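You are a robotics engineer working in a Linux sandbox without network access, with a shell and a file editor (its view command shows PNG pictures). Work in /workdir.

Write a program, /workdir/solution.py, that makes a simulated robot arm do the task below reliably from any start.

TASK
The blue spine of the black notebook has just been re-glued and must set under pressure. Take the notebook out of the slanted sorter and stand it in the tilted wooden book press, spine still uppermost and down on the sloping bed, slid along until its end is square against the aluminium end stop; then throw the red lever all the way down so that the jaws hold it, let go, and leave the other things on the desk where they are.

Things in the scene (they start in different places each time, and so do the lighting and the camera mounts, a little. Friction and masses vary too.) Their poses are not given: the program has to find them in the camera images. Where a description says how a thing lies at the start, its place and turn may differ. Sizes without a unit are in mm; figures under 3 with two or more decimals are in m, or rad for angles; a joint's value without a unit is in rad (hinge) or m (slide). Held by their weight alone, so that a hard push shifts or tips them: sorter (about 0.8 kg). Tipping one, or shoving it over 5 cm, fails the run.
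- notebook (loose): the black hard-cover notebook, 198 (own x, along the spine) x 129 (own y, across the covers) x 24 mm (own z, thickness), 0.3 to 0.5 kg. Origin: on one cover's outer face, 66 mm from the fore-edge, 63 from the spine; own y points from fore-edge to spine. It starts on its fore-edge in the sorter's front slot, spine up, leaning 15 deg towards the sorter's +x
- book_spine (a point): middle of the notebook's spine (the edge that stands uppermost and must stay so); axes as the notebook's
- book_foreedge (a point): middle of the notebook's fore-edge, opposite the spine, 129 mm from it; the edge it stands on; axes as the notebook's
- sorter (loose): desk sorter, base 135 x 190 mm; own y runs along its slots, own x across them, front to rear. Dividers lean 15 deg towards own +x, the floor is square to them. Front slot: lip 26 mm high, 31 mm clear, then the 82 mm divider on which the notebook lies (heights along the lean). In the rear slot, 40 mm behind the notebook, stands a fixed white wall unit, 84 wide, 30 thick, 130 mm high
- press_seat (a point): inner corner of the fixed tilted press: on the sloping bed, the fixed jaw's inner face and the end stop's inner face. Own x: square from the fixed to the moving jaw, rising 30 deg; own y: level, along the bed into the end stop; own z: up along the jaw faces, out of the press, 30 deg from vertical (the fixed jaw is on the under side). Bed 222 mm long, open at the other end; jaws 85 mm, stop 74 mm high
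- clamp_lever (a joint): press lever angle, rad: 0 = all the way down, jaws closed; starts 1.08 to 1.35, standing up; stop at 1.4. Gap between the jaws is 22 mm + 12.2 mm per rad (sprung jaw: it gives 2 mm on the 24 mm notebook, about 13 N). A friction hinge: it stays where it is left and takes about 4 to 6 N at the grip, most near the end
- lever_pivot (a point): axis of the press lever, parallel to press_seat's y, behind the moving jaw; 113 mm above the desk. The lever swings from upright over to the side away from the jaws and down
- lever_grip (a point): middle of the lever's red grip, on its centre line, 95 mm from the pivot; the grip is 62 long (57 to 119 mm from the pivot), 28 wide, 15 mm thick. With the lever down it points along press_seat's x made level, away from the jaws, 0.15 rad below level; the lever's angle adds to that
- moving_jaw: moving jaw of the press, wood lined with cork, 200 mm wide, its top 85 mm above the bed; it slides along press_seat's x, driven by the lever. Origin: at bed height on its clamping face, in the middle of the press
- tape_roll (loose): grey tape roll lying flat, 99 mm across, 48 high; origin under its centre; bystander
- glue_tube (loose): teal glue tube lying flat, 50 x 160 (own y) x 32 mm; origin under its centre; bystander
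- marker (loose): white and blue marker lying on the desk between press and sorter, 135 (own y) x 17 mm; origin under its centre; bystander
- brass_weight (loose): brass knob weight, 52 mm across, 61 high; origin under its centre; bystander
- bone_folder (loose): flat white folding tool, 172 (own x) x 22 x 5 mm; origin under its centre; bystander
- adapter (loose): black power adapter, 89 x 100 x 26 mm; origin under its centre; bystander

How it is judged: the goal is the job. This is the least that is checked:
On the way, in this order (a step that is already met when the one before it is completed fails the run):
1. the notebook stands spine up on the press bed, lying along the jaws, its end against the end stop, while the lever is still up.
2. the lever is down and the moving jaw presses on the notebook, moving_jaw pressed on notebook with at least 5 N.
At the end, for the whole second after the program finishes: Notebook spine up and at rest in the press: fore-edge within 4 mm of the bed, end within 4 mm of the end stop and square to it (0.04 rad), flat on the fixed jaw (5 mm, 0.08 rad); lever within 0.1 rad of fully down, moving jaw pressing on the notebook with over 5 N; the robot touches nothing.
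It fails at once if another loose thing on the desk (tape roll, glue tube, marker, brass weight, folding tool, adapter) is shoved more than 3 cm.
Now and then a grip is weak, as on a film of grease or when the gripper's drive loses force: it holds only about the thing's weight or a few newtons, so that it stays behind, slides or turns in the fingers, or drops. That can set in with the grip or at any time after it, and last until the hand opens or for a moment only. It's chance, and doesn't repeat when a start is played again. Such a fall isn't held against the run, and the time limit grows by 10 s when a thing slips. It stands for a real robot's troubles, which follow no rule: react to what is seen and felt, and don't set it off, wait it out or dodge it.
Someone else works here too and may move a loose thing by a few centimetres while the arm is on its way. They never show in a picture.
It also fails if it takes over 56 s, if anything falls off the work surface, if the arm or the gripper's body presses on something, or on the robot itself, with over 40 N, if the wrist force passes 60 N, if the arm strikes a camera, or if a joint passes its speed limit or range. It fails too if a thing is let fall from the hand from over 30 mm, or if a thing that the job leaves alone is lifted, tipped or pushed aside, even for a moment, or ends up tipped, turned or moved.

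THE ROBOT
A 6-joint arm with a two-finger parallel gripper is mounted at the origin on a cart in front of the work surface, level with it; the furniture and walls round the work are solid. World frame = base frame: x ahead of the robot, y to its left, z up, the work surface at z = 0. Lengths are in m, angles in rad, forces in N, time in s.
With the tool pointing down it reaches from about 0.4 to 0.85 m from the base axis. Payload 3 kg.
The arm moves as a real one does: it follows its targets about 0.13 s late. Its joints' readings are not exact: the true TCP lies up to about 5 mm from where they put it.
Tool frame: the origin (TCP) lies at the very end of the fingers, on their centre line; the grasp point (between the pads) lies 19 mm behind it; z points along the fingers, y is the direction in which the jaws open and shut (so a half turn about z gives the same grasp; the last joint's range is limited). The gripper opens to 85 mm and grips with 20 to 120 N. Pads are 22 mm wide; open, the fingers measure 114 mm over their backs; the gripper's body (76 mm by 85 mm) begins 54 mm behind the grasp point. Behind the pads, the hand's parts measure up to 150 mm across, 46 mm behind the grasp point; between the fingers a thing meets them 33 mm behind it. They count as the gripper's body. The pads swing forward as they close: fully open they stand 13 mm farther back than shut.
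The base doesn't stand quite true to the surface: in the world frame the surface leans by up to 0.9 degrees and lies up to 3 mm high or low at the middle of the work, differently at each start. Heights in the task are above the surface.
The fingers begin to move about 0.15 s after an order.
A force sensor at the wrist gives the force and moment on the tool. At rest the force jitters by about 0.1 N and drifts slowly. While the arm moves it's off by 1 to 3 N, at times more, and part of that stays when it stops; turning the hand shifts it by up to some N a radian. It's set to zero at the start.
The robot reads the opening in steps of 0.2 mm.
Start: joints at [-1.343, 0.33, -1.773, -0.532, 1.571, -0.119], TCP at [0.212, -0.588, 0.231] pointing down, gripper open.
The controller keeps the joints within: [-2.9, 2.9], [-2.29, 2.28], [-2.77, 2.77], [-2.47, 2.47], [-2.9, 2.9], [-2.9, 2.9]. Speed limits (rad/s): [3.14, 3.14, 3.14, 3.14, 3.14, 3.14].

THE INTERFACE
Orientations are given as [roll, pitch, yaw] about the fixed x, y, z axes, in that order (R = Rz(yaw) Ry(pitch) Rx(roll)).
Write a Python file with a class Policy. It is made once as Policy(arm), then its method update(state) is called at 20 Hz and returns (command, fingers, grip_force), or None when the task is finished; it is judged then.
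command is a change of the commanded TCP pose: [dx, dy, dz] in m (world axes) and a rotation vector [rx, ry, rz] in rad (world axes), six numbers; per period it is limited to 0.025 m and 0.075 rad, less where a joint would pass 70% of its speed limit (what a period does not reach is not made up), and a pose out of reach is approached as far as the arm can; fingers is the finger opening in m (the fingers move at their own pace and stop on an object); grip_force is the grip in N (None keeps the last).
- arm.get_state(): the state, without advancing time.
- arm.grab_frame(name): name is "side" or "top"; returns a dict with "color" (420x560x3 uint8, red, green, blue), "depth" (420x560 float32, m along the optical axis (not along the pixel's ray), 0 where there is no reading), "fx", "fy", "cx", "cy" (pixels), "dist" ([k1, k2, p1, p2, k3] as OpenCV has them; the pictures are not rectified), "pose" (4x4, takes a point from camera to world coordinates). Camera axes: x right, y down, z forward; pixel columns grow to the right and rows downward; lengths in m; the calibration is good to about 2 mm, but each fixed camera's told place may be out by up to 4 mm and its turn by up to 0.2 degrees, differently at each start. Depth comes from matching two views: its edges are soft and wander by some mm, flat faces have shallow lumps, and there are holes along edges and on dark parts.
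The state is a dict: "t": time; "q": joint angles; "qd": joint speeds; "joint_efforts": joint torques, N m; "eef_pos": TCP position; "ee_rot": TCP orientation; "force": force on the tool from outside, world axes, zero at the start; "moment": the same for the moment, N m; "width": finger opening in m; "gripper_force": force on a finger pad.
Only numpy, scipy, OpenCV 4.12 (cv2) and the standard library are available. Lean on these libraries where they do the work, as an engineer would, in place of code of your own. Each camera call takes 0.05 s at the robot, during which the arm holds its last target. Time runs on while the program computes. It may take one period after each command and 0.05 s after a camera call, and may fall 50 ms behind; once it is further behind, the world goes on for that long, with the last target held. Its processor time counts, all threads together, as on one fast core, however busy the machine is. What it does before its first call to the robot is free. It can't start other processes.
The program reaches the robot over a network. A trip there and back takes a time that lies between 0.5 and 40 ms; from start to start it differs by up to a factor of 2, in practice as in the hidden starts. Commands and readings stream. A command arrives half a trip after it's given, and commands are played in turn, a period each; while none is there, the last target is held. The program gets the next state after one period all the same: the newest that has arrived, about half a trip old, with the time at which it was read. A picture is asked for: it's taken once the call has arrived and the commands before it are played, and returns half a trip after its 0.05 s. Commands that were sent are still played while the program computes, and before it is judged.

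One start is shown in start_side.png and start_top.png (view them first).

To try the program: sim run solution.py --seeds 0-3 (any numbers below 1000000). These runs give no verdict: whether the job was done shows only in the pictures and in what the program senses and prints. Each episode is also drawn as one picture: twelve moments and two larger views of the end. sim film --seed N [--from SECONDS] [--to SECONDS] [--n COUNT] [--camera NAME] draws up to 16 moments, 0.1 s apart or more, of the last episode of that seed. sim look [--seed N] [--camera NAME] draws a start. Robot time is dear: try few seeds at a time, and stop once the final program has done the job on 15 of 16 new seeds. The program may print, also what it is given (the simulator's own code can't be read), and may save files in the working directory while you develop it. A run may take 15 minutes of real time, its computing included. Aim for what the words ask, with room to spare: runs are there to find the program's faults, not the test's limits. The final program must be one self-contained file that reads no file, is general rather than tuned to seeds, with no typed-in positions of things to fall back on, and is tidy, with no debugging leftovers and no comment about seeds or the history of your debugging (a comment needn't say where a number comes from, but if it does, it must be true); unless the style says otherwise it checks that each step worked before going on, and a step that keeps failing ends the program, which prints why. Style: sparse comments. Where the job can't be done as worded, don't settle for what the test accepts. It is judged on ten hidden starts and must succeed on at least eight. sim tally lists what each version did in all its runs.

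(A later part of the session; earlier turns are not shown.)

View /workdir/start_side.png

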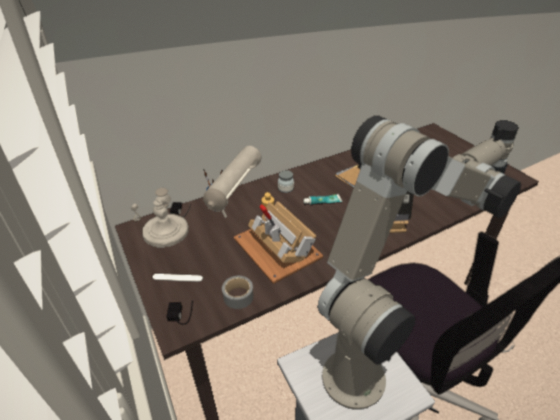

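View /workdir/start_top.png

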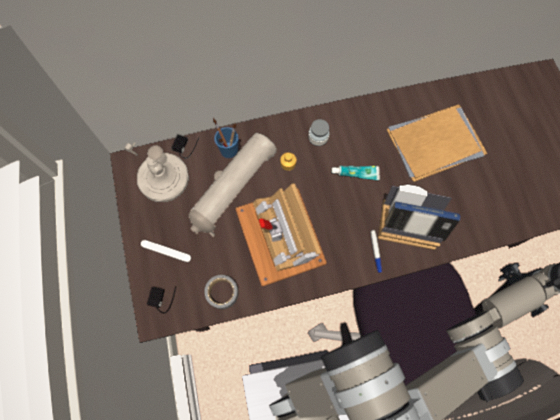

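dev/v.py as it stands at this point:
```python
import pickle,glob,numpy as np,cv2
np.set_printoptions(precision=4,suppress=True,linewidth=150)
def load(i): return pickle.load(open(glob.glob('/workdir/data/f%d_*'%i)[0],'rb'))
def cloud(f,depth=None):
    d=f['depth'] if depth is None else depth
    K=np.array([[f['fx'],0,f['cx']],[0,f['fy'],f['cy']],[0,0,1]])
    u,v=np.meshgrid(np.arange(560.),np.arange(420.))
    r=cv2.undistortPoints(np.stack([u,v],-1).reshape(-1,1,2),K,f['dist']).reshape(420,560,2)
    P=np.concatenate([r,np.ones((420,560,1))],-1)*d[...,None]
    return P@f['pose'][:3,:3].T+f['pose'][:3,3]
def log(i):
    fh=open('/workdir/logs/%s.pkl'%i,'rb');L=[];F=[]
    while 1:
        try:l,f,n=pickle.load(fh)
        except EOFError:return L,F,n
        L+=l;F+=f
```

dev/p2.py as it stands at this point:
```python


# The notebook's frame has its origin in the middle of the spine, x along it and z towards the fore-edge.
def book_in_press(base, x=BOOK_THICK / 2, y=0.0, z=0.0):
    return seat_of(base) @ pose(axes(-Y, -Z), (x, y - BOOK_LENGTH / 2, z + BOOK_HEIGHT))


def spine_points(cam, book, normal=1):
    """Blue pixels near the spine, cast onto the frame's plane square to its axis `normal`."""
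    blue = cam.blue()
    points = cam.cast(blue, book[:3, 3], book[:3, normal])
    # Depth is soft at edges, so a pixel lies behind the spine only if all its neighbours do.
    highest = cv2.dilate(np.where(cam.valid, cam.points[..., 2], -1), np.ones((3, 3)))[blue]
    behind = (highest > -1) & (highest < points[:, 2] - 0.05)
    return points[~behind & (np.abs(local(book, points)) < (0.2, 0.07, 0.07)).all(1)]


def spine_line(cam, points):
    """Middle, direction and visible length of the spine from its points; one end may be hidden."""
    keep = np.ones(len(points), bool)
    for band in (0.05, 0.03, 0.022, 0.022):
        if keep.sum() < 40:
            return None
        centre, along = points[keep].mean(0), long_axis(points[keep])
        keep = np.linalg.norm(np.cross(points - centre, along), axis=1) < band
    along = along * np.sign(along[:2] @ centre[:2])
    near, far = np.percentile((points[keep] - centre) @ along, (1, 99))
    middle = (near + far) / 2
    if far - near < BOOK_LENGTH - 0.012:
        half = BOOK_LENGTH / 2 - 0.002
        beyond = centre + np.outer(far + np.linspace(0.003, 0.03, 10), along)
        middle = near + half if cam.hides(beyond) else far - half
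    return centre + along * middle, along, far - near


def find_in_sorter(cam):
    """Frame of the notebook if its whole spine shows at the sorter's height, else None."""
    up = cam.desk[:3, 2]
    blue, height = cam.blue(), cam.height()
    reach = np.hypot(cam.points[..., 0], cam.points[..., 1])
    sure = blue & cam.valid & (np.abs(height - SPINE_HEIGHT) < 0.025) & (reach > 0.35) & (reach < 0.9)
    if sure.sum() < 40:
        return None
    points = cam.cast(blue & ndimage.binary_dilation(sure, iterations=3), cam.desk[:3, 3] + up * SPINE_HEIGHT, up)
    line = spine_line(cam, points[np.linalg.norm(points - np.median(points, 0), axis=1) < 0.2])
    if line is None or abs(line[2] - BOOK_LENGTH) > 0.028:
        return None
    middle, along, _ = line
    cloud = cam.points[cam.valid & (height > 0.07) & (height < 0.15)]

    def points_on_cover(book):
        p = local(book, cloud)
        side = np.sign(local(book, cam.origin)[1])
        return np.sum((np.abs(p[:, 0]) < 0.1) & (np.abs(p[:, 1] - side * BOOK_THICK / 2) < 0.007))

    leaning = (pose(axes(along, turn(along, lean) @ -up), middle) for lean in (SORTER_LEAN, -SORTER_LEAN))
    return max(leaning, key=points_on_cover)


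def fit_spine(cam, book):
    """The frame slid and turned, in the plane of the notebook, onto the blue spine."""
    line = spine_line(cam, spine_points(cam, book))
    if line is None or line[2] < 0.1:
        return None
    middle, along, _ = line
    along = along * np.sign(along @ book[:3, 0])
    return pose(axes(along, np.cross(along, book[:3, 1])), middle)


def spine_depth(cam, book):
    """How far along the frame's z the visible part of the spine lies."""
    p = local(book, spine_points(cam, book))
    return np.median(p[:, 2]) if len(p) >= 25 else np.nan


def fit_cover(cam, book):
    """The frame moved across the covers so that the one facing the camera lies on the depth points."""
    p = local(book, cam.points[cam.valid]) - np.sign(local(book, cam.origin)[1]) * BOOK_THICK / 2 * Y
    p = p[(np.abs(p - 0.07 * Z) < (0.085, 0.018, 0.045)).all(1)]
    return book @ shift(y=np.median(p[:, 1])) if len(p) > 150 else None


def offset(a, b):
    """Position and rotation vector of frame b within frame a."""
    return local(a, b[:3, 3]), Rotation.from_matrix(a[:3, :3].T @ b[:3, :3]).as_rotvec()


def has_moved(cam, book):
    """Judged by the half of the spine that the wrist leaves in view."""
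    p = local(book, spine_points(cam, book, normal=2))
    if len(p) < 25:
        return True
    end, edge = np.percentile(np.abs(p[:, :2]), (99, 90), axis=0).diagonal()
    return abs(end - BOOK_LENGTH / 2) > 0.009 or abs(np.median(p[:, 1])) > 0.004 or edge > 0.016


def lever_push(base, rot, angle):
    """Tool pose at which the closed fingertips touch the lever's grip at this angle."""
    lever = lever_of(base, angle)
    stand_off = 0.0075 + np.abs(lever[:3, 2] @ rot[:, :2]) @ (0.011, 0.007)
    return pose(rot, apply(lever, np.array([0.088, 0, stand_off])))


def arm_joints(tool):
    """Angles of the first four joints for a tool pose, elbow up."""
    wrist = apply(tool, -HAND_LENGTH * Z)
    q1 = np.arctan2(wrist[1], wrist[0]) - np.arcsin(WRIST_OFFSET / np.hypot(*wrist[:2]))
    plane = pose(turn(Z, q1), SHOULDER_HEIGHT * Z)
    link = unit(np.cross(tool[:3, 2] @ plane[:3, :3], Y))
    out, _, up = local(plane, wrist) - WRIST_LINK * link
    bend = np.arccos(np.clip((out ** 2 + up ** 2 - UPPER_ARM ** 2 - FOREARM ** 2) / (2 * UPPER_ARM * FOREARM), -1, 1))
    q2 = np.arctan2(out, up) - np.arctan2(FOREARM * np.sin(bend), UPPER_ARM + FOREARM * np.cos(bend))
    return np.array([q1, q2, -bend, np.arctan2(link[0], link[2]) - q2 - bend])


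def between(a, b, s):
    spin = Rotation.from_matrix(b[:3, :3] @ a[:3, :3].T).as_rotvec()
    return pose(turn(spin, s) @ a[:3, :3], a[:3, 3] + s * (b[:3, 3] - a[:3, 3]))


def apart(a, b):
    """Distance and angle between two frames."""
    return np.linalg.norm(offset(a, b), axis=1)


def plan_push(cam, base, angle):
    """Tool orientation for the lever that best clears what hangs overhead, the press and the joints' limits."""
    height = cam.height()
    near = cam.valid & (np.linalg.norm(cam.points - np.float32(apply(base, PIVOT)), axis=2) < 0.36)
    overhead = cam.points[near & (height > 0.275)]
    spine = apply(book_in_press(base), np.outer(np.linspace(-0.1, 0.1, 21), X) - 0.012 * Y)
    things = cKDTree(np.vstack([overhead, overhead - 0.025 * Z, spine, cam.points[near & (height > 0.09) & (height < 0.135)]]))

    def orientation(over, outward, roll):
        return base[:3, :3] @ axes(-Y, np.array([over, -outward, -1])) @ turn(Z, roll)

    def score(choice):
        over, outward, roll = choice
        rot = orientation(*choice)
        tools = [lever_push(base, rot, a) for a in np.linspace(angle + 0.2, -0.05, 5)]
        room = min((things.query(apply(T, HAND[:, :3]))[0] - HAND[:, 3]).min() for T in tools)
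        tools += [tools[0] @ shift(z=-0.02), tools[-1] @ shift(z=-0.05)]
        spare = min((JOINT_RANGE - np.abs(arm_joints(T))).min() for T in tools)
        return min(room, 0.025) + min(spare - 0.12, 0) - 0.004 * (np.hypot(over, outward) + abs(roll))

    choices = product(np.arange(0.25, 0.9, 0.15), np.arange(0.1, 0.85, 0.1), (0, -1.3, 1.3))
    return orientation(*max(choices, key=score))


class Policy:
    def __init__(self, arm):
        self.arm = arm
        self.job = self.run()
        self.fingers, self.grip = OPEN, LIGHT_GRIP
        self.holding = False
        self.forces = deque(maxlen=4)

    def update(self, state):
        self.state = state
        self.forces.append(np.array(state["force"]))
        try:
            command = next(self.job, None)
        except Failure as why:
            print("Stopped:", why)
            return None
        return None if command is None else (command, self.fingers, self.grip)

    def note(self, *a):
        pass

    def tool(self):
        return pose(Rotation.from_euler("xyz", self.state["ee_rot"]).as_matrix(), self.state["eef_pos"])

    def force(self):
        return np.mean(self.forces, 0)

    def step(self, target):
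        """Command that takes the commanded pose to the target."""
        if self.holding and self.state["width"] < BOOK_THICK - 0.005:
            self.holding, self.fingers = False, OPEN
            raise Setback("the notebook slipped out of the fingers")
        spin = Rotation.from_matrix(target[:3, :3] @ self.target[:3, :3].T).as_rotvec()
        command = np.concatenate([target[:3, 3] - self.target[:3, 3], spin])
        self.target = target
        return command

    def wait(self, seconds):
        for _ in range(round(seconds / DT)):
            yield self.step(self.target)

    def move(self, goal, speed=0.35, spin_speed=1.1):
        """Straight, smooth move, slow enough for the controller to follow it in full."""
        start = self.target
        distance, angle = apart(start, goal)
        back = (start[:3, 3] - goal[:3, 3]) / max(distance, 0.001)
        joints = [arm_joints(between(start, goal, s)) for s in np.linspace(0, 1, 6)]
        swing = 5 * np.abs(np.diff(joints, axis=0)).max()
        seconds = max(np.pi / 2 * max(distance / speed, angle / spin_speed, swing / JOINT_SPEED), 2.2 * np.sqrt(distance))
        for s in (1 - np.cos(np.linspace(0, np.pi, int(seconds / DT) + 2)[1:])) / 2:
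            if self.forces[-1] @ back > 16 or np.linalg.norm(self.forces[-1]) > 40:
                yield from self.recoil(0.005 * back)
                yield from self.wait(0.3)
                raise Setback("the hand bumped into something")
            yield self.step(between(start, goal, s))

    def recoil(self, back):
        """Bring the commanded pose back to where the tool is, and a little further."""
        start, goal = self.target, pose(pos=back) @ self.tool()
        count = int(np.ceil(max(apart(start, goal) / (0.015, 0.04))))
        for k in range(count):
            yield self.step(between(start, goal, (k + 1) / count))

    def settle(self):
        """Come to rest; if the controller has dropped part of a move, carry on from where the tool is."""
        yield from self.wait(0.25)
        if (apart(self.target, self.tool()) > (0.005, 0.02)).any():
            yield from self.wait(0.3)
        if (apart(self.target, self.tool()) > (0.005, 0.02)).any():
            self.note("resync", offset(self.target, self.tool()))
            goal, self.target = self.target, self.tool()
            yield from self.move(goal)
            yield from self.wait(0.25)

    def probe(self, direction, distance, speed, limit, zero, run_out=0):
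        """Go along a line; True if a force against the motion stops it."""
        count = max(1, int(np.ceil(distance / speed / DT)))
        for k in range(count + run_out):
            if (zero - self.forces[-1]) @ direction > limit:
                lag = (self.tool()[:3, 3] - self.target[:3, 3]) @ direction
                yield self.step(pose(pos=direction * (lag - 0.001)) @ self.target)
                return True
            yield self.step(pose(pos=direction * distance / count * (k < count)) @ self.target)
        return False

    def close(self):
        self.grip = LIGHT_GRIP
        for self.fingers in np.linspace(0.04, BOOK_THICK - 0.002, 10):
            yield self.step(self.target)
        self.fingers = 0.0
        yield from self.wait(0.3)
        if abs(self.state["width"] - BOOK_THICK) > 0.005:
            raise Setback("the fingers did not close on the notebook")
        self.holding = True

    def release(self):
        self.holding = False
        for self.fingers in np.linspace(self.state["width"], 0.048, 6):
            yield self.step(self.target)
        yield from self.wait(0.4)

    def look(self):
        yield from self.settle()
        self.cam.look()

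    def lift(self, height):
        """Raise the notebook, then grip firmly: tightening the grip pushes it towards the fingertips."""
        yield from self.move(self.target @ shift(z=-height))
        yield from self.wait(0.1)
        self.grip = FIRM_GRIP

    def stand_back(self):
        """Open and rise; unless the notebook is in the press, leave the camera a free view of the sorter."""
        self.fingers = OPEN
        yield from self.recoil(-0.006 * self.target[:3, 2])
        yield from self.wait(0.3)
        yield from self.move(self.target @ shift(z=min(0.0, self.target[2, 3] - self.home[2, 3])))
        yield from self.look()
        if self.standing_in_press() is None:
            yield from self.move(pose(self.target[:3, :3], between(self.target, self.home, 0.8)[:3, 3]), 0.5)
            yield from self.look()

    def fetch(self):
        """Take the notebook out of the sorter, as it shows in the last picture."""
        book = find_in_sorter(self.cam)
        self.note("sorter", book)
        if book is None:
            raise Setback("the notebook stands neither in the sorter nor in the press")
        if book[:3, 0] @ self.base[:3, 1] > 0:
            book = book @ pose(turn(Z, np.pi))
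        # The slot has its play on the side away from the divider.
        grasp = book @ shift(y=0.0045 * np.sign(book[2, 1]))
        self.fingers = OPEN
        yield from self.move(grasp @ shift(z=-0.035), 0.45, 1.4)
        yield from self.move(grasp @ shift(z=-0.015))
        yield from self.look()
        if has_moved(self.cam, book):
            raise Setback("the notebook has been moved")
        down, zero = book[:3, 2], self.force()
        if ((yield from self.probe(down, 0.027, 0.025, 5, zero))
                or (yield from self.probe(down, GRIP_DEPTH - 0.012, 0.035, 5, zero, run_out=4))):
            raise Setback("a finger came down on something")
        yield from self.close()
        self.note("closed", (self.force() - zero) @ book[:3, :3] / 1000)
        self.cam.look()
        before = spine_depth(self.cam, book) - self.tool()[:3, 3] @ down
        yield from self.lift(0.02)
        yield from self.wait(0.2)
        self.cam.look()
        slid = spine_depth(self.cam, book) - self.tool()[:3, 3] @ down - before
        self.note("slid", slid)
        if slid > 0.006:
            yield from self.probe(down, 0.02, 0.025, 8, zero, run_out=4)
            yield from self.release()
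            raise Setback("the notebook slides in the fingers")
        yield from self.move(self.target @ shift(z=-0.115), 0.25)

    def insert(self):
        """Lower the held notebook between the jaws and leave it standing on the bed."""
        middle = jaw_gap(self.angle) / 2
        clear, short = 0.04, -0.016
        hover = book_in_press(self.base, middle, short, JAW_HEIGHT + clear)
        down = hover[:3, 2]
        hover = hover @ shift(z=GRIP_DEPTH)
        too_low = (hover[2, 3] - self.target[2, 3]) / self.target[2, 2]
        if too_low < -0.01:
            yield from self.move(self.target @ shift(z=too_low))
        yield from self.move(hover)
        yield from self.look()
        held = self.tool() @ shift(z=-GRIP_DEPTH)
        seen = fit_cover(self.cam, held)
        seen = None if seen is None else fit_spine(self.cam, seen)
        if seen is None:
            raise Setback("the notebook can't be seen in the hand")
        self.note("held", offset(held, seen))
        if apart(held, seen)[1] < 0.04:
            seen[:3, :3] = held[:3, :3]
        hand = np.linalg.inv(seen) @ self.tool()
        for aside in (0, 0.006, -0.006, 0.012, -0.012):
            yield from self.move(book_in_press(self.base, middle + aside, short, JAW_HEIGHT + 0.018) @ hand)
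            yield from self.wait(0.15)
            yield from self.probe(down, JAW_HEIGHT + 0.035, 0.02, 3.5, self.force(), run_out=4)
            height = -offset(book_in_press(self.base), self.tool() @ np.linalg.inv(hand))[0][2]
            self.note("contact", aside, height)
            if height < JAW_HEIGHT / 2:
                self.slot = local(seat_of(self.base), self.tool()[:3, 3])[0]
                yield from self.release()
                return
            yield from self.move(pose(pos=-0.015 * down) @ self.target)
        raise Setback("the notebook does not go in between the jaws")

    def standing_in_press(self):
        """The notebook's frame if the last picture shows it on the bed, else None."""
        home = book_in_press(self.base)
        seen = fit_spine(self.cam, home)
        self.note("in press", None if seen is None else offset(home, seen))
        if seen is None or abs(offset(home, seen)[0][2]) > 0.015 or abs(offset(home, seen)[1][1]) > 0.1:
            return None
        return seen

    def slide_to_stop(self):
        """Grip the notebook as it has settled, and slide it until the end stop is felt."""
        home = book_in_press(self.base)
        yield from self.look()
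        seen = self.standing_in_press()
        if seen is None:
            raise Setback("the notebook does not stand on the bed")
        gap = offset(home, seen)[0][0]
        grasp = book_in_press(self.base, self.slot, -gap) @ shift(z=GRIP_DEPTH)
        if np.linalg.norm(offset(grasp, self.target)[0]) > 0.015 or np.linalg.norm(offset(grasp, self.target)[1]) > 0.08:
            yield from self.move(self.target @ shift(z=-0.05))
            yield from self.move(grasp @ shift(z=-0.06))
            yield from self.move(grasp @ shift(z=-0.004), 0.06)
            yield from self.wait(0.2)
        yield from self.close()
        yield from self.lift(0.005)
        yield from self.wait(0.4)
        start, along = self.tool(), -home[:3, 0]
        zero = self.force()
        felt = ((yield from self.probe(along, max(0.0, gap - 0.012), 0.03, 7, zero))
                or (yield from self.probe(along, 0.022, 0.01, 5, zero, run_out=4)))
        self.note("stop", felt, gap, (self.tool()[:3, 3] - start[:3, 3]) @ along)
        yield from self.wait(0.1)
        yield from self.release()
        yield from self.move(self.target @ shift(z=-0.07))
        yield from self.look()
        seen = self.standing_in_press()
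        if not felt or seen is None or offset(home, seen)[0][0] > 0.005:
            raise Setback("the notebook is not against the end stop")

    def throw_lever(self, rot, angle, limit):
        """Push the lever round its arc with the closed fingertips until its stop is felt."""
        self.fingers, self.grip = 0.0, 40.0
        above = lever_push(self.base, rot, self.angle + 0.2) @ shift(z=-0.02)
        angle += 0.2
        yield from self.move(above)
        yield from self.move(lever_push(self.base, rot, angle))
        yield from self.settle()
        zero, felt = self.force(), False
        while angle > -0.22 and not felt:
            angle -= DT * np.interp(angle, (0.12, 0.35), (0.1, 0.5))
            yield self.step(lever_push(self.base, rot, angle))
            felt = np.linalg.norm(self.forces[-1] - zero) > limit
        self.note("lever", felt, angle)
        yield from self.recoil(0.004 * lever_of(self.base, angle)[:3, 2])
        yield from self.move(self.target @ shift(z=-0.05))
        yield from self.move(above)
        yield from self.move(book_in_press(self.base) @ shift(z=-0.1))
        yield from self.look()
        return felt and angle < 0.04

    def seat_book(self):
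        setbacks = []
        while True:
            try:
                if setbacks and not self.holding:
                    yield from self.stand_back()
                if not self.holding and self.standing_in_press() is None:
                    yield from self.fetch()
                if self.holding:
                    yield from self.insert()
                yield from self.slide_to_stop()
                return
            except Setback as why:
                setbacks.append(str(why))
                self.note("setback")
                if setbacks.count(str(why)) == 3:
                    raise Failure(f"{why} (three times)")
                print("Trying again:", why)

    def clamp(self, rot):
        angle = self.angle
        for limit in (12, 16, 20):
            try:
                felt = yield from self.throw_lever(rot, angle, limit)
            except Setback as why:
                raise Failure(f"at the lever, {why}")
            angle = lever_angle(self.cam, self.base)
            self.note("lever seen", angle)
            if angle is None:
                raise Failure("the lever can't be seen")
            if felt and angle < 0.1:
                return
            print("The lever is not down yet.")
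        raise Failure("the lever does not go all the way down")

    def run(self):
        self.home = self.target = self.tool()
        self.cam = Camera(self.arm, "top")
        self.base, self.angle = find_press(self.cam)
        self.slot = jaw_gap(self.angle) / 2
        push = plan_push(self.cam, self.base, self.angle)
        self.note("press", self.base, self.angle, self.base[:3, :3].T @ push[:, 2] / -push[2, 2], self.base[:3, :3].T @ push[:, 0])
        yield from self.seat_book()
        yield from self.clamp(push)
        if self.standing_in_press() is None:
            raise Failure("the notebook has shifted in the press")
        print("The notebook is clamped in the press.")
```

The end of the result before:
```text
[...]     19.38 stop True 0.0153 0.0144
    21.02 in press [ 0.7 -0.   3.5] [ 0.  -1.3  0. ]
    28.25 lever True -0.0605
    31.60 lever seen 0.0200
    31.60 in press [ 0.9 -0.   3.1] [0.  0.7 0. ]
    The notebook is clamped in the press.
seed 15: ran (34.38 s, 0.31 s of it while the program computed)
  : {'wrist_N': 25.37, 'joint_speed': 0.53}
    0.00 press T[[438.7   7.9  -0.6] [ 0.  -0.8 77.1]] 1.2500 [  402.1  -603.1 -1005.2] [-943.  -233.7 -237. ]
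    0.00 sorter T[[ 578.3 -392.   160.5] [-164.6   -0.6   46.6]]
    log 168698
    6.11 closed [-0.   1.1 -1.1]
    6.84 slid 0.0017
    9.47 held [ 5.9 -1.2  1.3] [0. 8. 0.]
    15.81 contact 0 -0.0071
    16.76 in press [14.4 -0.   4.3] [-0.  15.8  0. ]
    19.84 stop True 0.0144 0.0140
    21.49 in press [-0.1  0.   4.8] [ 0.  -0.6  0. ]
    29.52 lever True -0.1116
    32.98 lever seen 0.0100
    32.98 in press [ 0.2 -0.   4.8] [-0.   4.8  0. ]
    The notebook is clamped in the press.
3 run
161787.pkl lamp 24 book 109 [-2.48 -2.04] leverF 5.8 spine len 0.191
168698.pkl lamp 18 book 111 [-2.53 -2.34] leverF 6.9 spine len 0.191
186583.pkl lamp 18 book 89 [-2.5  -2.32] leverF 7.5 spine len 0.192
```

```bash
cd /workdir; python3 - <<'E'
import sys;sys.path.insert(0,'dev')
from v import *
for i in (186583,168698):
    L,F,N=log(i);print([(round(l[0]['t'],2),round(np.linalg.norm(l[0]['force']))) for l in L if np.linalg.norm(l[0]['force'])>17])
s=open('dev/p1.py').read()+open('dev/p2.py').read()
s=s.replace("    def note(self, *a):\n        pass\n\n","")
s='\n'.join(l for l in s.split('\n') if 'self.note(' not in l)
open('solution.py','w').write(s)
E
cat solution.py
```

```text
[(16.02, 28), (16.07, 22), (16.12, 22), (16.18, 23), (16.23, 30), (29.78, 17), (29.83, 18)]
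[(15.81, 21), (15.86, 17), (15.91, 17), (15.96, 18), (16.01, 27), (29.57, 18), (29.62, 19)]
"""Move the notebook from the sorter into the book press and close the press."""
from collections import deque
from itertools import product

import cv2
import numpy as np
from scipy import ndimage
from scipy.optimize import approx_fprime
from scipy.spatial import cKDTree
from scipy.spatial.transform import Rotation

cv2.setNumThreads(1)

DT = 0.05
X, Y, Z = np.eye(3)

BOOK_LENGTH, BOOK_HEIGHT, BOOK_THICK = 0.198, 0.129, 0.024
SORTER_LEAN = np.radians(15)
SPINE_HEIGHT = 0.166

# The press's base frame lies on the desk under the seat, with the seat's y axis.
PRESS_TILT = np.radians(30)
SEAT_HEIGHT = 0.038
JAW_HEIGHT = 0.085
PIVOT = np.array([0.0445, -0.102, 0.113])
LEVER_DROOP = 0.15

GRIP_DEPTH = 0.033
OPEN, LIGHT_GRIP, FIRM_GRIP = 0.055, 22.0, 80.0

SHOULDER_HEIGHT, UPPER_ARM, FOREARM = 0.2755, 0.3619, 0.3148
WRIST_OFFSET, WRIST_LINK, HAND_LENGTH = 0.0742, 0.232, 0.2269
JOINT_RANGE = np.array([2.9, 2.28, 2.77, 2.47])
JOINT_SPEED = 1.7
# Spheres (x, y, z, radius) round the closed hand and the last joint, in the tool frame.
HAND = np.array([(0, y, z, r) for y, z, r in [
    (0.025, -0.05, 0.02), (-0.025, -0.05, 0.02), (0.045, -0.09, 0.022), (-0.045, -0.09, 0.022),
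    (0, -0.11, 0.045), (0, -0.15, 0.045), (0, -0.19, 0.042), (0, -0.23, 0.045), (0, -0.27, 0.042)]])


class Failure(Exception):
    """The job can't go on."""


class Setback(Exception):
    """A step went wrong and may be tried again."""


def unit(v):
    return v / np.linalg.norm(v)


def turn(axis, angle):
    return Rotation.from_rotvec(axis * angle).as_matrix()


def pose(rot=np.eye(3), pos=(0, 0, 0)):
    T = np.eye(4)
    T[:3, :3], T[:3, 3] = rot, pos
    return T


def shift(x=0.0, y=0.0, z=0.0):
    return pose(pos=(x, y, z))


def axes(x, z):
    """Rotation with the given z axis and its x axis as near to x as can be."""
    z = unit(z)
    y = unit(np.cross(z, x))
    return np.column_stack([np.cross(y, z), y, z])


def apply(T, points):
    return points @ T[:3, :3].T + T[:3, 3]


def local(T, points):
    return (points - T[:3, 3]) @ T[:3, :3]


def long_axis(points):
    return np.linalg.eigh(np.cov(points.T))[1][:, -1]


def fit_plane(points, bands):
    """Coefficients of z = a x + b y + c, dropping outliers band by band."""
    A = np.column_stack([points[:, :2], np.ones(len(points))])
    coef = np.array([0, 0, np.median(points[:, 2])])
    for band in bands:
        keep = np.abs(A @ coef - points[:, 2]) < band
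        coef = np.linalg.lstsq(A[keep], points[keep, 2], rcond=None)[0]
    return coef


def seat_of(base):
    return base @ pose(turn(Y, -PRESS_TILT), Z * SEAT_HEIGHT)


def lever_of(base, angle):
    """Frame at the pivot: x along the lever, z out of the face that is pushed."""
    return base @ pose(turn(Y, LEVER_DROOP - angle), PIVOT)


def jaw_gap(angle):
    return 0.022 + 0.0122 * angle


class Camera:
    """A fixed camera; look() refreshes its colour image and its points in the world."""

    def __init__(self, arm, name):
        self.arm, self.name = arm, name
        frame = arm.grab_frame(name)
        self.pose, self.dist = np.array(frame["pose"]), np.array(frame["dist"])
        self.K = np.array([[frame["fx"], 0, frame["cx"]], [0, frame["fy"], frame["cy"]], [0, 0, 1]])
        self.origin = self.pose[:3, 3]
        rows, cols = frame["depth"].shape
        x, y = cv2.initInverseRectificationMap(self.K, self.dist, None, np.eye(3), (cols, rows), cv2.CV_32FC1)
        self.rays = np.dstack([x, y, np.ones_like(x)]) @ self.pose[:3, :3].T.astype(np.float32)
        self.depth_scale = 1.0
        self.take(frame)
        self.depth_scale = self.origin[2] / (self.origin[2] - 0.8 * self.find_desk()[2, 3])
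        self.take(frame)
        self.desk = self.find_desk()

    def take(self, frame):
        self.color = frame["color"].astype(np.float32)
        self.valid = frame["depth"] > 0
        self.points = self.rays * (frame["depth"] * np.float32(self.depth_scale))[..., None] + np.float32(self.origin)

    def look(self):
        self.take(self.arm.grab_frame(self.name))

    def find_desk(self):
        """Frame on the desk's surface in the middle of the arm's reach."""
        p = self.points[::2, ::2][self.valid[::2, ::2]].astype(float)
        reach = np.hypot(p[:, 0], p[:, 1])
        p = p[(np.abs(p[:, 2]) < 0.025) & (p[:, 0] > 0.35) & (reach > 0.4) & (reach < 0.9)]
        a, b, c = fit_plane(p, (0.02, 0.012, 0.008, 0.007, 0.007))
        x, y = p[:, :2].mean(0)
        return pose(axes(X, np.array([-a, -b, 1])), (x, y, a * x + b * y + c))

    def height(self):
        return self.points @ np.float32(self.desk[:3, 2]) - np.float32(self.desk[:3, 3] @ self.desk[:3, 2])

    def project(self, points):
        p = local(self.pose, points)
        return cv2.projectPoints(p, np.zeros(3), np.zeros(3), self.K, self.dist)[0][:, 0]

    def cast(self, mask, point, normal):
        """Where the rays of the masked pixels meet a plane."""
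        rays = self.rays[mask]
        return self.origin + rays * ((point - self.origin) @ normal / (rays @ normal))[:, None]

    def hides(self, points):
        """Whether something stands well in front of most of these points."""
        cols, rows = np.clip(np.round(self.project(points)), 0, np.array(self.valid.shape[::-1]) - 1).astype(int).T
        nearer = np.linalg.norm(points - self.origin, axis=1) - np.linalg.norm(self.points[rows, cols] - self.origin, axis=1)
        nearer = nearer[self.valid[rows, cols]]
        return len(nearer) == 0 or np.median(nearer) > 0.03

    def red(self):
        r, g, b = cv2.split(self.color)
        return (r > 60) & (r > 2.6 * g) & (r > 2.6 * b)

    def blue(self):
        r, g, b = cv2.split(cv2.GaussianBlur(self.color, (0, 0), 0.7))
        labels, _ = ndimage.label((2 * b > 1.25 * (r + g) + 2) & (b > 1.12 * g))
        return (labels > 0) & (np.bincount(labels.ravel())[labels] >= 10)

    def wood(self):
        r, g, b = cv2.split(self.color)
        return (r > 90) & (r > 1.35 * b) & (r < 2 * g)


def press_boxes(base, angle):
    """The press as (frame, low corner, high corner) in mm, from back to front."""
    seat, lever, pivot = seat_of(base), lever_of(base, angle), base @ pose(pos=PIVOT)
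    gap = 1000 * jaw_gap(angle)
    return [
        (base, (-73.5, -236, 0), (139.5, 30, 15)),
        (seat, (-14.5, -220, -26), (83, 11, 0)),
        (seat, (-14.5, -220, 0), (0, 10, 85)),
        (seat, (gap, -202, 0), (gap + 10.5, -2, 85)),
        (seat, (gap + 10.5, -187, 38), (gap + 20, -17, 63)),
        (seat, (67.5, -200, 0), (83, -174, 27)),
        (pivot, (-8.5, -27, -40), (24.5, -18, 15)),
        (pivot, (-22, -14, -14), (7, 14, 14)),
        (lever, (0, -7, -4), (61, 7, 4)),
        (lever, (61, -12, -6), (117, 12, 6)),
        (pivot, (-8.5, 18, -40), (24.5, 27, 15)),
        (seat, (67.5, -30, 0), (83, -4, 27)),
        (seat, (-14.5, 0, 1), (36, 13, 74)),
    ]


CORNERS = np.array(list(product((0, 1), repeat=3)))
FACES = (((0, 1, 3, 2), (4, 5, 7, 6)), ((0, 1, 5, 4), (2, 3, 7, 6)), ((0, 2, 6, 4), (1, 3, 7, 5)))


def draw_boxes(cam, boxes, corner, size, zoom):
    """Zoomed window of the camera's picture with the number of the face seen at each pixel."""
    image = np.zeros((size * zoom, size * zoom), np.uint8)
    points = np.vstack([apply(T, np.where(CORNERS, hi, lo) / 1000) for T, lo, hi in boxes])
    pixels = np.int32(np.round(((cam.project(points) - corner + 0.5) * zoom - 0.5) * 16)).reshape(-1, 8, 2)
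    for k, (T, lo, hi) in enumerate(boxes):
        eye = 1000 * local(T, cam.origin)
        for axis in range(3):
            if not lo[axis] <= eye[axis] <= hi[axis]:
                face = FACES[axis][int(eye[axis] > hi[axis])]
                cv2.fillConvexPoly(image, pixels[k, list(face)], 1 + 3 * k + axis, cv2.LINE_8, 4)
    return image


def guess_press(cam):
    """Rough base frame, from the red lever and the two wooden ridges of the jaws."""
    height = cam.height()
    red = cam.red() & cam.valid & (height > 0.13) & (height < 0.25)
    if red.sum() < 8:
        raise Failure("the press lever is not in view")
    grip = local(cam.desk, np.median(cam.points[red], 0))
    ridges = local(cam.desk, cam.points[cam.wood() & cam.valid & (height > 0.09) & (height < 0.145)])
    ridges = ridges[np.linalg.norm(ridges[:, :2] - grip[:2], axis=1) < 0.2] * (1, 1, 0)
    if len(ridges) < 200:
        raise Failure("the press jaws are not in view")
    middle = ridges.mean(0)
    across = np.cross(long_axis(ridges), Z)
    across *= np.sign(across @ (grip - middle))
    return cam.desk @ pose(axes(across, Z) @ turn(Z, -0.035), middle) @ shift(0.0175, 0.104)


def red_pixels(cam, base):
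    """Pixels that could show the lever's grip, as (column, row)."""
    rows, cols = np.nonzero(cam.red())
    pixels = np.column_stack([cols, rows])
    angles = np.arange(-0.05, 1.45, 0.01)
    arc = cam.project(np.array([apply(lever_of(base, a), 0.088 * X) for a in angles]))
    return pixels[cKDTree(arc).query(pixels)[0] < 14], angles, arc


def lever_angle(cam, base):
    pixels, angles, arc = red_pixels(cam, base)
    if len(pixels) < 15:
        return None
    return angles[np.argmin(np.linalg.norm(arc - pixels.mean(0), axis=1))]


def find_press(cam):
    """Base frame and lever angle, by matching a flat-shaded drawing of the press to the picture."""
    base = guess_press(cam)
    size, zoom = 124, 3
    middle = shift(0.03, -0.1)
    corner = np.round(cam.project(apply(base @ middle, 0.07 * Z[None]))[0]).astype(int) - size // 2
    window = np.s_[corner[1]:corner[1] + size, corner[0]:corner[0] + size]
    photo = cam.color[window]
    clear = ~ndimage.binary_dilation((cam.valid & (cam.height() > 0.25))[window], iterations=5)

    def moved(x):
        return base @ middle @ pose(turn(Z, x[2] / 100), (x[0] / 1000, x[1] / 1000, 0)) @ np.linalg.inv(middle)

    def faces(x):
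        return draw_boxes(cam, press_boxes(moved(x), angle), corner, size, zoom)

    def mismatch(x):
        drawing = cv2.resize(colors.take(faces(x), 0), (size, size), interpolation=cv2.INTER_AREA)
        return cv2.GaussianBlur(drawing - photo, (0, 0), blur)[near].ravel()

    still = np.zeros(3)
    for blur in (2, 2, 1.5, 1.5, 1, 1, 0.8, 0.8, 0.8, 0.8):
        angle = lever_angle(cam, base)
        if angle is None:
            raise Failure("the lever is not where the press's shape puts it")
        labels = faces(still)[1::zoom, 1::zoom]
        near = ndimage.binary_dilation(labels > 0, iterations=5) & clear
        colors = np.zeros((64, 3), np.float32)
        for k in np.unique(labels[near]):
            colors[k] = np.median(photo[near & (labels == k)], 0)
        error = mismatch(still)
        weight = 1 / np.hypot(1, error / 20)
        slope = (approx_fprime(still, mismatch, 1.0) + approx_fprime(still, mismatch, -1.0)) / 2
        base = moved(-np.clip(1.3 * np.linalg.lstsq(slope * weight[:, None], error * weight, rcond=None)[0], -5, 5))
    return base, angle


# The notebook's frame has its origin in the middle of the spine, x along it and z towards the fore-edge.
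def book_in_press(base, x=BOOK_THICK / 2, y=0.0, z=0.0):
    return seat_of(base) @ pose(axes(-Y, -Z), (x, y - BOOK_LENGTH / 2, z + BOOK_HEIGHT))


def spine_points(cam, book, normal=1):
    """Blue pixels near the spine, cast onto the frame's plane square to its axis `normal`."""
    blue = cam.blue()
    points = cam.cast(blue, book[:3, 3], book[:3, normal])
    # Depth is soft at edges, so a pixel lies behind the spine only if all its neighbours do.
    highest = cv2.dilate(np.where(cam.valid, cam.points[..., 2], -1), np.ones((3, 3)))[blue]
    behind = (highest > -1) & (highest < points[:, 2] - 0.05)
    return points[~behind & (np.abs(local(book, points)) < (0.2, 0.07, 0.07)).all(1)]


def spine_line(cam, points):
    """Middle, direction and visible length of the spine from its points; one end may be hidden."""
    keep = np.ones(len(points), bool)
    for band in (0.05, 0.03, 0.022, 0.022):
        if keep.sum() < 40:
            return None
        centre, along = points[keep].mean(0), long_axis(points[keep])
        keep = np.linalg.norm(np.cross(points - centre, along), axis=1) < band
    along = along * np.sign(along[:2] @ centre[:2])
    near, far = np.percentile((points[keep] - centre) @ along, (1, 99))
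    middle = (near + far) / 2
    if far - near < BOOK_LENGTH - 0.012:
        half = BOOK_LENGTH / 2 - 0.002
        beyond = centre + np.outer(far + np.linspace(0.003, 0.03, 10), along)
        middle = near + half if cam.hides(beyond) else far - half
    return centre + along * middle, along, far - near


def find_in_sorter(cam):
    """Frame of the notebook if its whole spine shows at the sorter's height, else None."""
    up = cam.desk[:3, 2]
    blue, height = cam.blue(), cam.height()
    reach = np.hypot(cam.points[..., 0], cam.points[..., 1])
    sure = blue & cam.valid & (np.abs(height - SPINE_HEIGHT) < 0.025) & (reach > 0.35) & (reach < 0.9)
    if sure.sum() < 40:
        return None
    points = cam.cast(blue & ndimage.binary_dilation(sure, iterations=3), cam.desk[:3, 3] + up * SPINE_HEIGHT, up)
    line = spine_line(cam, points[np.linalg.norm(points - np.median(points, 0), axis=1) < 0.2])
    if line is None or abs(line[2] - BOOK_LENGTH) > 0.028:
        return None
    middle, along, _ = line
    cloud = cam.points[cam.valid & (height > 0.07) & (height < 0.15)]

    def points_on_cover(book):
        p = local(book, cloud)
        side = np.sign(local(book, cam.origin)[1])
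        return np.sum((np.abs(p[:, 0]) < 0.1) & (np.abs(p[:, 1] - side * BOOK_THICK / 2) < 0.007))

    leaning = (pose(axes(along, turn(along, lean) @ -up), middle) for lean in (SORTER_LEAN, -SORTER_LEAN))
    return max(leaning, key=points_on_cover)


def fit_spine(cam, book):
    """The frame slid and turned, in the plane of the notebook, onto the blue spine."""
    line = spine_line(cam, spine_points(cam, book))
    if line is None or line[2] < 0.1:
        return None
    middle, along, _ = line
    along = along * np.sign(along @ book[:3, 0])
    return pose(axes(along, np.cross(along, book[:3, 1])), middle)


def spine_depth(cam, book):
    """How far along the frame's z the visible part of the spine lies."""
    p = local(book, spine_points(cam, book))
    return np.median(p[:, 2]) if len(p) >= 25 else np.nan


def fit_cover(cam, book):
    """The frame moved across the covers so that the one facing the camera lies on the depth points."""
    p = local(book, cam.points[cam.valid]) - np.sign(local(book, cam.origin)[1]) * BOOK_THICK / 2 * Y
    p = p[(np.abs(p - 0.07 * Z) < (0.085, 0.018, 0.045)).all(1)]
    return book @ shift(y=np.median(p[:, 1])) if len(p) > 150 else None


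def offset(a, b):
    """Position and rotation vector of frame b within frame a."""
    return local(a, b[:3, 3]), Rotation.from_matrix(a[:3, :3].T @ b[:3, :3]).as_rotvec()
< truncated lines 371-396 >
...* 2) / (2 * UPPER_ARM * FOREARM), -1, 1))
    q2 = np.arctan2(out, up) - np.arctan2(FOREARM * np.sin(bend), UPPER_ARM + FOREARM * np.cos(bend))
    return np.array([q1, q2, -bend, np.arctan2(link[0], link[2]) - q2 - bend])


def between(a, b, s):
    spin = Rotation.from_matrix(b[:3, :3] @ a[:3, :3].T).as_rotvec()
    return pose(turn(spin, s) @ a[:3, :3], a[:3, 3] + s * (b[:3, 3] - a[:3, 3]))


def apart(a, b):
    """Distance and angle between two frames."""
    return np.linalg.norm(offset(a, b), axis=1)


def plan_push(cam, base, angle):
    """Tool orientation for the lever that best clears what hangs overhead, the press and the joints' limits."""
    height = cam.height()
    near = cam.valid & (np.linalg.norm(cam.points - np.float32(apply(base, PIVOT)), axis=2) < 0.36)
    overhead = cam.points[near & (height > 0.275)]
    spine = apply(book_in_press(base), np.outer(np.linspace(-0.1, 0.1, 21), X) - 0.012 * Y)
    things = cKDTree(np.vstack([overhead, overhead - 0.025 * Z, spine, cam.points[near & (height > 0.09) & (height < 0.135)]]))

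    def orientation(over, outward, roll):
        return base[:3, :3] @ axes(-Y, np.array([over, -outward, -1])) @ turn(Z, roll)

    def score(choice):
        over, outward, roll = choice
        rot = orientation(*choice)
        tools = [lever_push(base, rot, a) for a in np.linspace(angle + 0.2, -0.05, 5)]
        room = min((things.query(apply(T, HAND[:, :3]))[0] - HAND[:, 3]).min() for T in tools)
        tools += [tools[0] @ shift(z=-0.02), tools[-1] @ shift(z=-0.05)]
        spare = min((JOINT_RANGE - np.abs(arm_joints(T))).min() for T in tools)
        return min(room, 0.025) + min(spare - 0.12, 0) - 0.004 * (np.hypot(over, outward) + abs(roll))

    choices = product(np.arange(0.25, 0.9, 0.15), np.arange(0.1, 0.85, 0.1), (0, -1.3, 1.3))
    return orientation(*max(choices, key=score))


class Policy:
    def __init__(self, arm):
        self.arm = arm
        self.job = self.run()
        self.fingers, self.grip = OPEN, LIGHT_GRIP
        self.holding = False
        self.forces = deque(maxlen=4)

    def update(self, state):
        self.state = state
        self.forces.append(np.array(state["force"]))
        try:
            command = next(self.job, None)
        except Failure as why:
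            print("Stopped:", why)
            return None
        return None if command is None else (command, self.fingers, self.grip)

    def tool(self):
        return pose(Rotation.from_euler("xyz", self.state["ee_rot"]).as_matrix(), self.state["eef_pos"])

    def force(self):
        return np.mean(self.forces, 0)

    def step(self, target):
        """Command that takes the commanded pose to the target."""
        if self.holding and self.state["width"] < BOOK_THICK - 0.005:
            self.holding, self.fingers = False, OPEN
            raise Setback("the notebook slipped out of the fingers")
        spin = Rotation.from_matrix(target[:3, :3] @ self.target[:3, :3].T).as_rotvec()
        command = np.concatenate([target[:3, 3] - self.target[:3, 3], spin])
        self.target = target
        return command

    def wait(self, seconds):
        for _ in range(round(seconds / DT)):
            yield self.step(self.target)

    def move(self, goal, speed=0.35, spin_speed=1.1):
        """Straight, smooth move, slow enough for the controller to follow it in full."""
        start = self.target
        distance, angle = apart(start, goal)
        back = (start[:3, 3] - goal[:3, 3]) / max(distance, 0.001)
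        joints = [arm_joints(between(start, goal, s)) for s in np.linspace(0, 1, 6)]
        swing = 5 * np.abs(np.diff(joints, axis=0)).max()
        seconds = max(np.pi / 2 * max(distance / speed, angle / spin_speed, swing / JOINT_SPEED), 2.2 * np.sqrt(distance))
        for s in (1 - np.cos(np.linspace(0, np.pi, int(seconds / DT) + 2)[1:])) / 2:
            if self.forces[-1] @ back > 16 or np.linalg.norm(self.forces[-1]) > 40:
                yield from self.recoil(0.005 * back)
                yield from self.wait(0.3)
                raise Setback("the hand bumped into something")
            yield self.step(between(start, goal, s))

    def recoil(self, back):
        """Bring the commanded pose back to where the tool is, and a little further."""
        start, goal = self.target, pose(pos=back) @ self.tool()
        count = int(np.ceil(max(apart(start, goal) / (0.015, 0.04))))
        for k in range(count):
            yield self.step(between(start, goal, (k + 1) / count))

    def settle(self):
        """Come to rest; if the controller has dropped part of a move, carry on from where the tool is."""
        yield from self.wait(0.25)
        if (apart(self.target, self.tool()) > (0.005, 0.02)).any():
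            yield from self.wait(0.3)
        if (apart(self.target, self.tool()) > (0.005, 0.02)).any():
            goal, self.target = self.target, self.tool()
            yield from self.move(goal)
            yield from self.wait(0.25)

    def probe(self, direction, distance, speed, limit, zero, run_out=0):
        """Go along a line; True if a force against the motion stops it."""
        count = max(1, int(np.ceil(distance / speed / DT)))
        for k in range(count + run_out):
            if (zero - self.forces[-1]) @ direction > limit:
                lag = (self.tool()[:3, 3] - self.target[:3, 3]) @ direction
                yield self.step(pose(pos=direction * (lag - 0.001)) @ self.target)
                return True
            yield self.step(pose(pos=direction * distance / count * (k < count)) @ self.target)
        return False

    def close(self):
        self.grip = LIGHT_GRIP
        for self.fingers in np.linspace(0.04, BOOK_THICK - 0.002, 10):
            yield self.step(self.target)
        self.fingers = 0.0
        yield from self.wait(0.3)
        if abs(self.state["width"] - BOOK_THICK) > 0.005:
            raise Setback("the fingers did not close on the notebook")
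        self.holding = True

    def release(self):
        self.holding = False
        for self.fingers in np.linspace(self.state["width"], 0.048, 6):
            yield self.step(self.target)
        yield from self.wait(0.4)

    def look(self):
        yield from self.settle()
        self.cam.look()

    def lift(self, height):
        """Raise the notebook, then grip firmly: tightening the grip pushes it towards the fingertips."""
        yield from self.move(self.target @ shift(z=-height))
        yield from self.wait(0.1)
        self.grip = FIRM_GRIP

    def stand_back(self):
        """Open and rise; unless the notebook is in the press, leave the camera a free view of the sorter."""
        self.fingers = OPEN
        yield from self.recoil(-0.006 * self.target[:3, 2])
        yield from self.wait(0.3)
        yield from self.move(self.target @ shift(z=min(0.0, self.target[2, 3] - self.home[2, 3])))
        yield from self.look()
        if self.standing_in_press() is None:
            yield from self.move(pose(self.target[:3, :3], between(self.target, self.home, 0.8)[:3, 3]), 0.5)
            yield from self.look()

    def fetch(self):
        """Take the notebook out of the sorter, as it shows in the last picture."""
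        book = find_in_sorter(self.cam)
        if book is None:
            raise Setback("the notebook stands neither in the sorter nor in the press")
        if book[:3, 0] @ self.base[:3, 1] > 0:
            book = book @ pose(turn(Z, np.pi))
        # The slot has its play on the side away from the divider.
        grasp = book @ shift(y=0.0045 * np.sign(book[2, 1]))
        self.fingers = OPEN
        yield from self.move(grasp @ shift(z=-0.035), 0.45, 1.4)
        yield from self.move(grasp @ shift(z=-0.015))
        yield from self.look()
        if has_moved(self.cam, book):
            raise Setback("the notebook has been moved")
        down, zero = book[:3, 2], self.force()
        if ((yield from self.probe(down, 0.027, 0.025, 5, zero))
                or (yield from self.probe(down, GRIP_DEPTH - 0.012, 0.035, 5, zero, run_out=4))):
            raise Setback("a finger came down on something")
        yield from self.close()
        self.cam.look()
        before = spine_depth(self.cam, book) - self.tool()[:3, 3] @ down
        yield from self.lift(0.02)
        yield from self.wait(0.2)
        self.cam.look()
        slid = spine_depth(self.cam, book) - self.tool()[:3, 3] @ down - before
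        if slid > 0.006:
            yield from self.probe(down, 0.02, 0.025, 8, zero, run_out=4)
            yield from self.release()
            raise Setback("the notebook slides in the fingers")
        yield from self.move(self.target @ shift(z=-0.115), 0.25)

    def insert(self):
        """Lower the held notebook between the jaws and leave it standing on the bed."""
        middle = jaw_gap(self.angle) / 2
        clear, short = 0.04, -0.016
        hover = book_in_press(self.base, middle, short, JAW_HEIGHT + clear)
        down = hover[:3, 2]
        hover = hover @ shift(z=GRIP_DEPTH)
        too_low = (hover[2, 3] - self.target[2, 3]) / self.target[2, 2]
        if too_low < -0.01:
            yield from self.move(self.target @ shift(z=too_low))
        yield from self.move(hover)
        yield from self.look()
        held = self.tool() @ shift(z=-GRIP_DEPTH)
        seen = fit_cover(self.cam, held)
        seen = None if seen is None else fit_spine(self.cam, seen)
        if seen is None:
            raise Setback("the notebook can't be seen in the hand")
        if apart(held, seen)[1] < 0.04:
            seen[:3, :3] = held[:3, :3]
        hand = np.linalg.inv(seen) @ self.tool()
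        for aside in (0, 0.006, -0.006, 0.012, -0.012):
            yield from self.move(book_in_press(self.base, middle + aside, short, JAW_HEIGHT + 0.018) @ hand)
            yield from self.wait(0.15)
            yield from self.probe(down, JAW_HEIGHT + 0.035, 0.02, 3.5, self.force(), run_out=4)
            height = -offset(book_in_press(self.base), self.tool() @ np.linalg.inv(hand))[0][2]
            if height < JAW_HEIGHT / 2:
                self.slot = local(seat_of(self.base), self.tool()[:3, 3])[0]
                yield from self.release()
                return
            yield from self.move(pose(pos=-0.015 * down) @ self.target)
        raise Setback("the notebook does not go in between the jaws")

    def standing_in_press(self):
        """The notebook's frame if the last picture shows it on the bed, else None."""
        home = book_in_press(self.base)
        seen = fit_spine(self.cam, home)
        if seen is None or abs(offset(home, seen)[0][2]) > 0.015 or abs(offset(home, seen)[1][1]) > 0.1:
            return None
        return seen

    def slide_to_stop(self):
        """Grip the notebook as it has settled, and slide it until the end stop is felt."""
        home = book_in_press(self.base)
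        yield from self.look()
        seen = self.standing_in_press()
        if seen is None:
            raise Setback("the notebook does not stand on the bed")
        gap = offset(home, seen)[0][0]
        grasp = book_in_press(self.base, self.slot, -gap) @ shift(z=GRIP_DEPTH)
        if np.linalg.norm(offset(grasp, self.target)[0]) > 0.015 or np.linalg.norm(offset(grasp, self.target)[1]) > 0.08:
            yield from self.move(self.target @ shift(z=-0.05))
            yield from self.move(grasp @ shift(z=-0.06))
            yield from self.move(grasp @ shift(z=-0.004), 0.06)
            yield from self.wait(0.2)
        yield from self.close()
        yield from self.lift(0.005)
        yield from self.wait(0.4)
        start, along = self.tool(), -home[:3, 0]
        zero = self.force()
        felt = ((yield from self.probe(along, max(0.0, gap - 0.012), 0.03, 7, zero))
                or (yield from self.probe(along, 0.022, 0.01, 5, zero, run_out=4)))
        yield from self.wait(0.1)
        yield from self.release()
        yield from self.move(self.target @ shift(z=-0.07))
        yield from self.look()
        seen = self.standing_in_press()
        if not felt or seen is None or offset(home, seen)[0][0] > 0.005:
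            raise Setback("the notebook is not against the end stop")

    def throw_lever(self, rot, angle, limit):
        """Push the lever round its arc with the closed fingertips until its stop is felt."""
        self.fingers, self.grip = 0.0, 40.0
        above = lever_push(self.base, rot, self.angle + 0.2) @ shift(z=-0.02)
        angle += 0.2
        yield from self.move(above)
        yield from self.move(lever_push(self.base, rot, angle))
        yield from self.settle()
        zero, felt = self.force(), False
        while angle > -0.22 and not felt:
            angle -= DT * np.interp(angle, (0.12, 0.35), (0.1, 0.5))
            yield self.step(lever_push(self.base, rot, angle))
            felt = np.linalg.norm(self.forces[-1] - zero) > limit
        yield from self.recoil(0.004 * lever_of(self.base, angle)[:3, 2])
        yield from self.move(self.target @ shift(z=-0.05))
        yield from self.move(above)
        yield from self.move(book_in_press(self.base) @ shift(z=-0.1))
        yield from self.look()
        return felt and angle < 0.04

    def seat_book(self):
        setbacks = []
        while True:
            try:
                if setbacks and not self.holding:
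                    yield from self.stand_back()
                if not self.holding and self.standing_in_press() is None:
                    yield from self.fetch()
                if self.holding:
                    yield from self.insert()
                yield from self.slide_to_stop()
                return
            except Setback as why:
                setbacks.append(str(why))
                if setbacks.count(str(why)) == 3:
                    raise Failure(f"{why} (three times)")
                print("Trying again:", why)

    def clamp(self, rot):
        angle = self.angle
        for limit in (12, 16, 20):
            try:
                felt = yield from self.throw_lever(rot, angle, limit)
            except Setback as why:
                raise Failure(f"at the lever, {why}")
            angle = lever_angle(self.cam, self.base)
            if angle is None:
                raise Failure("the lever can't be seen")
            if felt and angle < 0.1:
                return
            print("The lever is not down yet.")
        raise Failure("the lever does not go all the way down")

    def run(self):
        self.home = self.target = self.tool()
        self.cam = Camera(self.arm, "top")
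        self.base, self.angle = find_press(self.cam)
        self.slot = jaw_gap(self.angle) / 2
        push = plan_push(self.cam, self.base, self.angle)
        yield from self.seat_book()
        yield from self.clamp(push)
        if self.standing_in_press() is None:
            raise Failure("the notebook has shifted in the press")
        print("The notebook is clamped in the press.")
```

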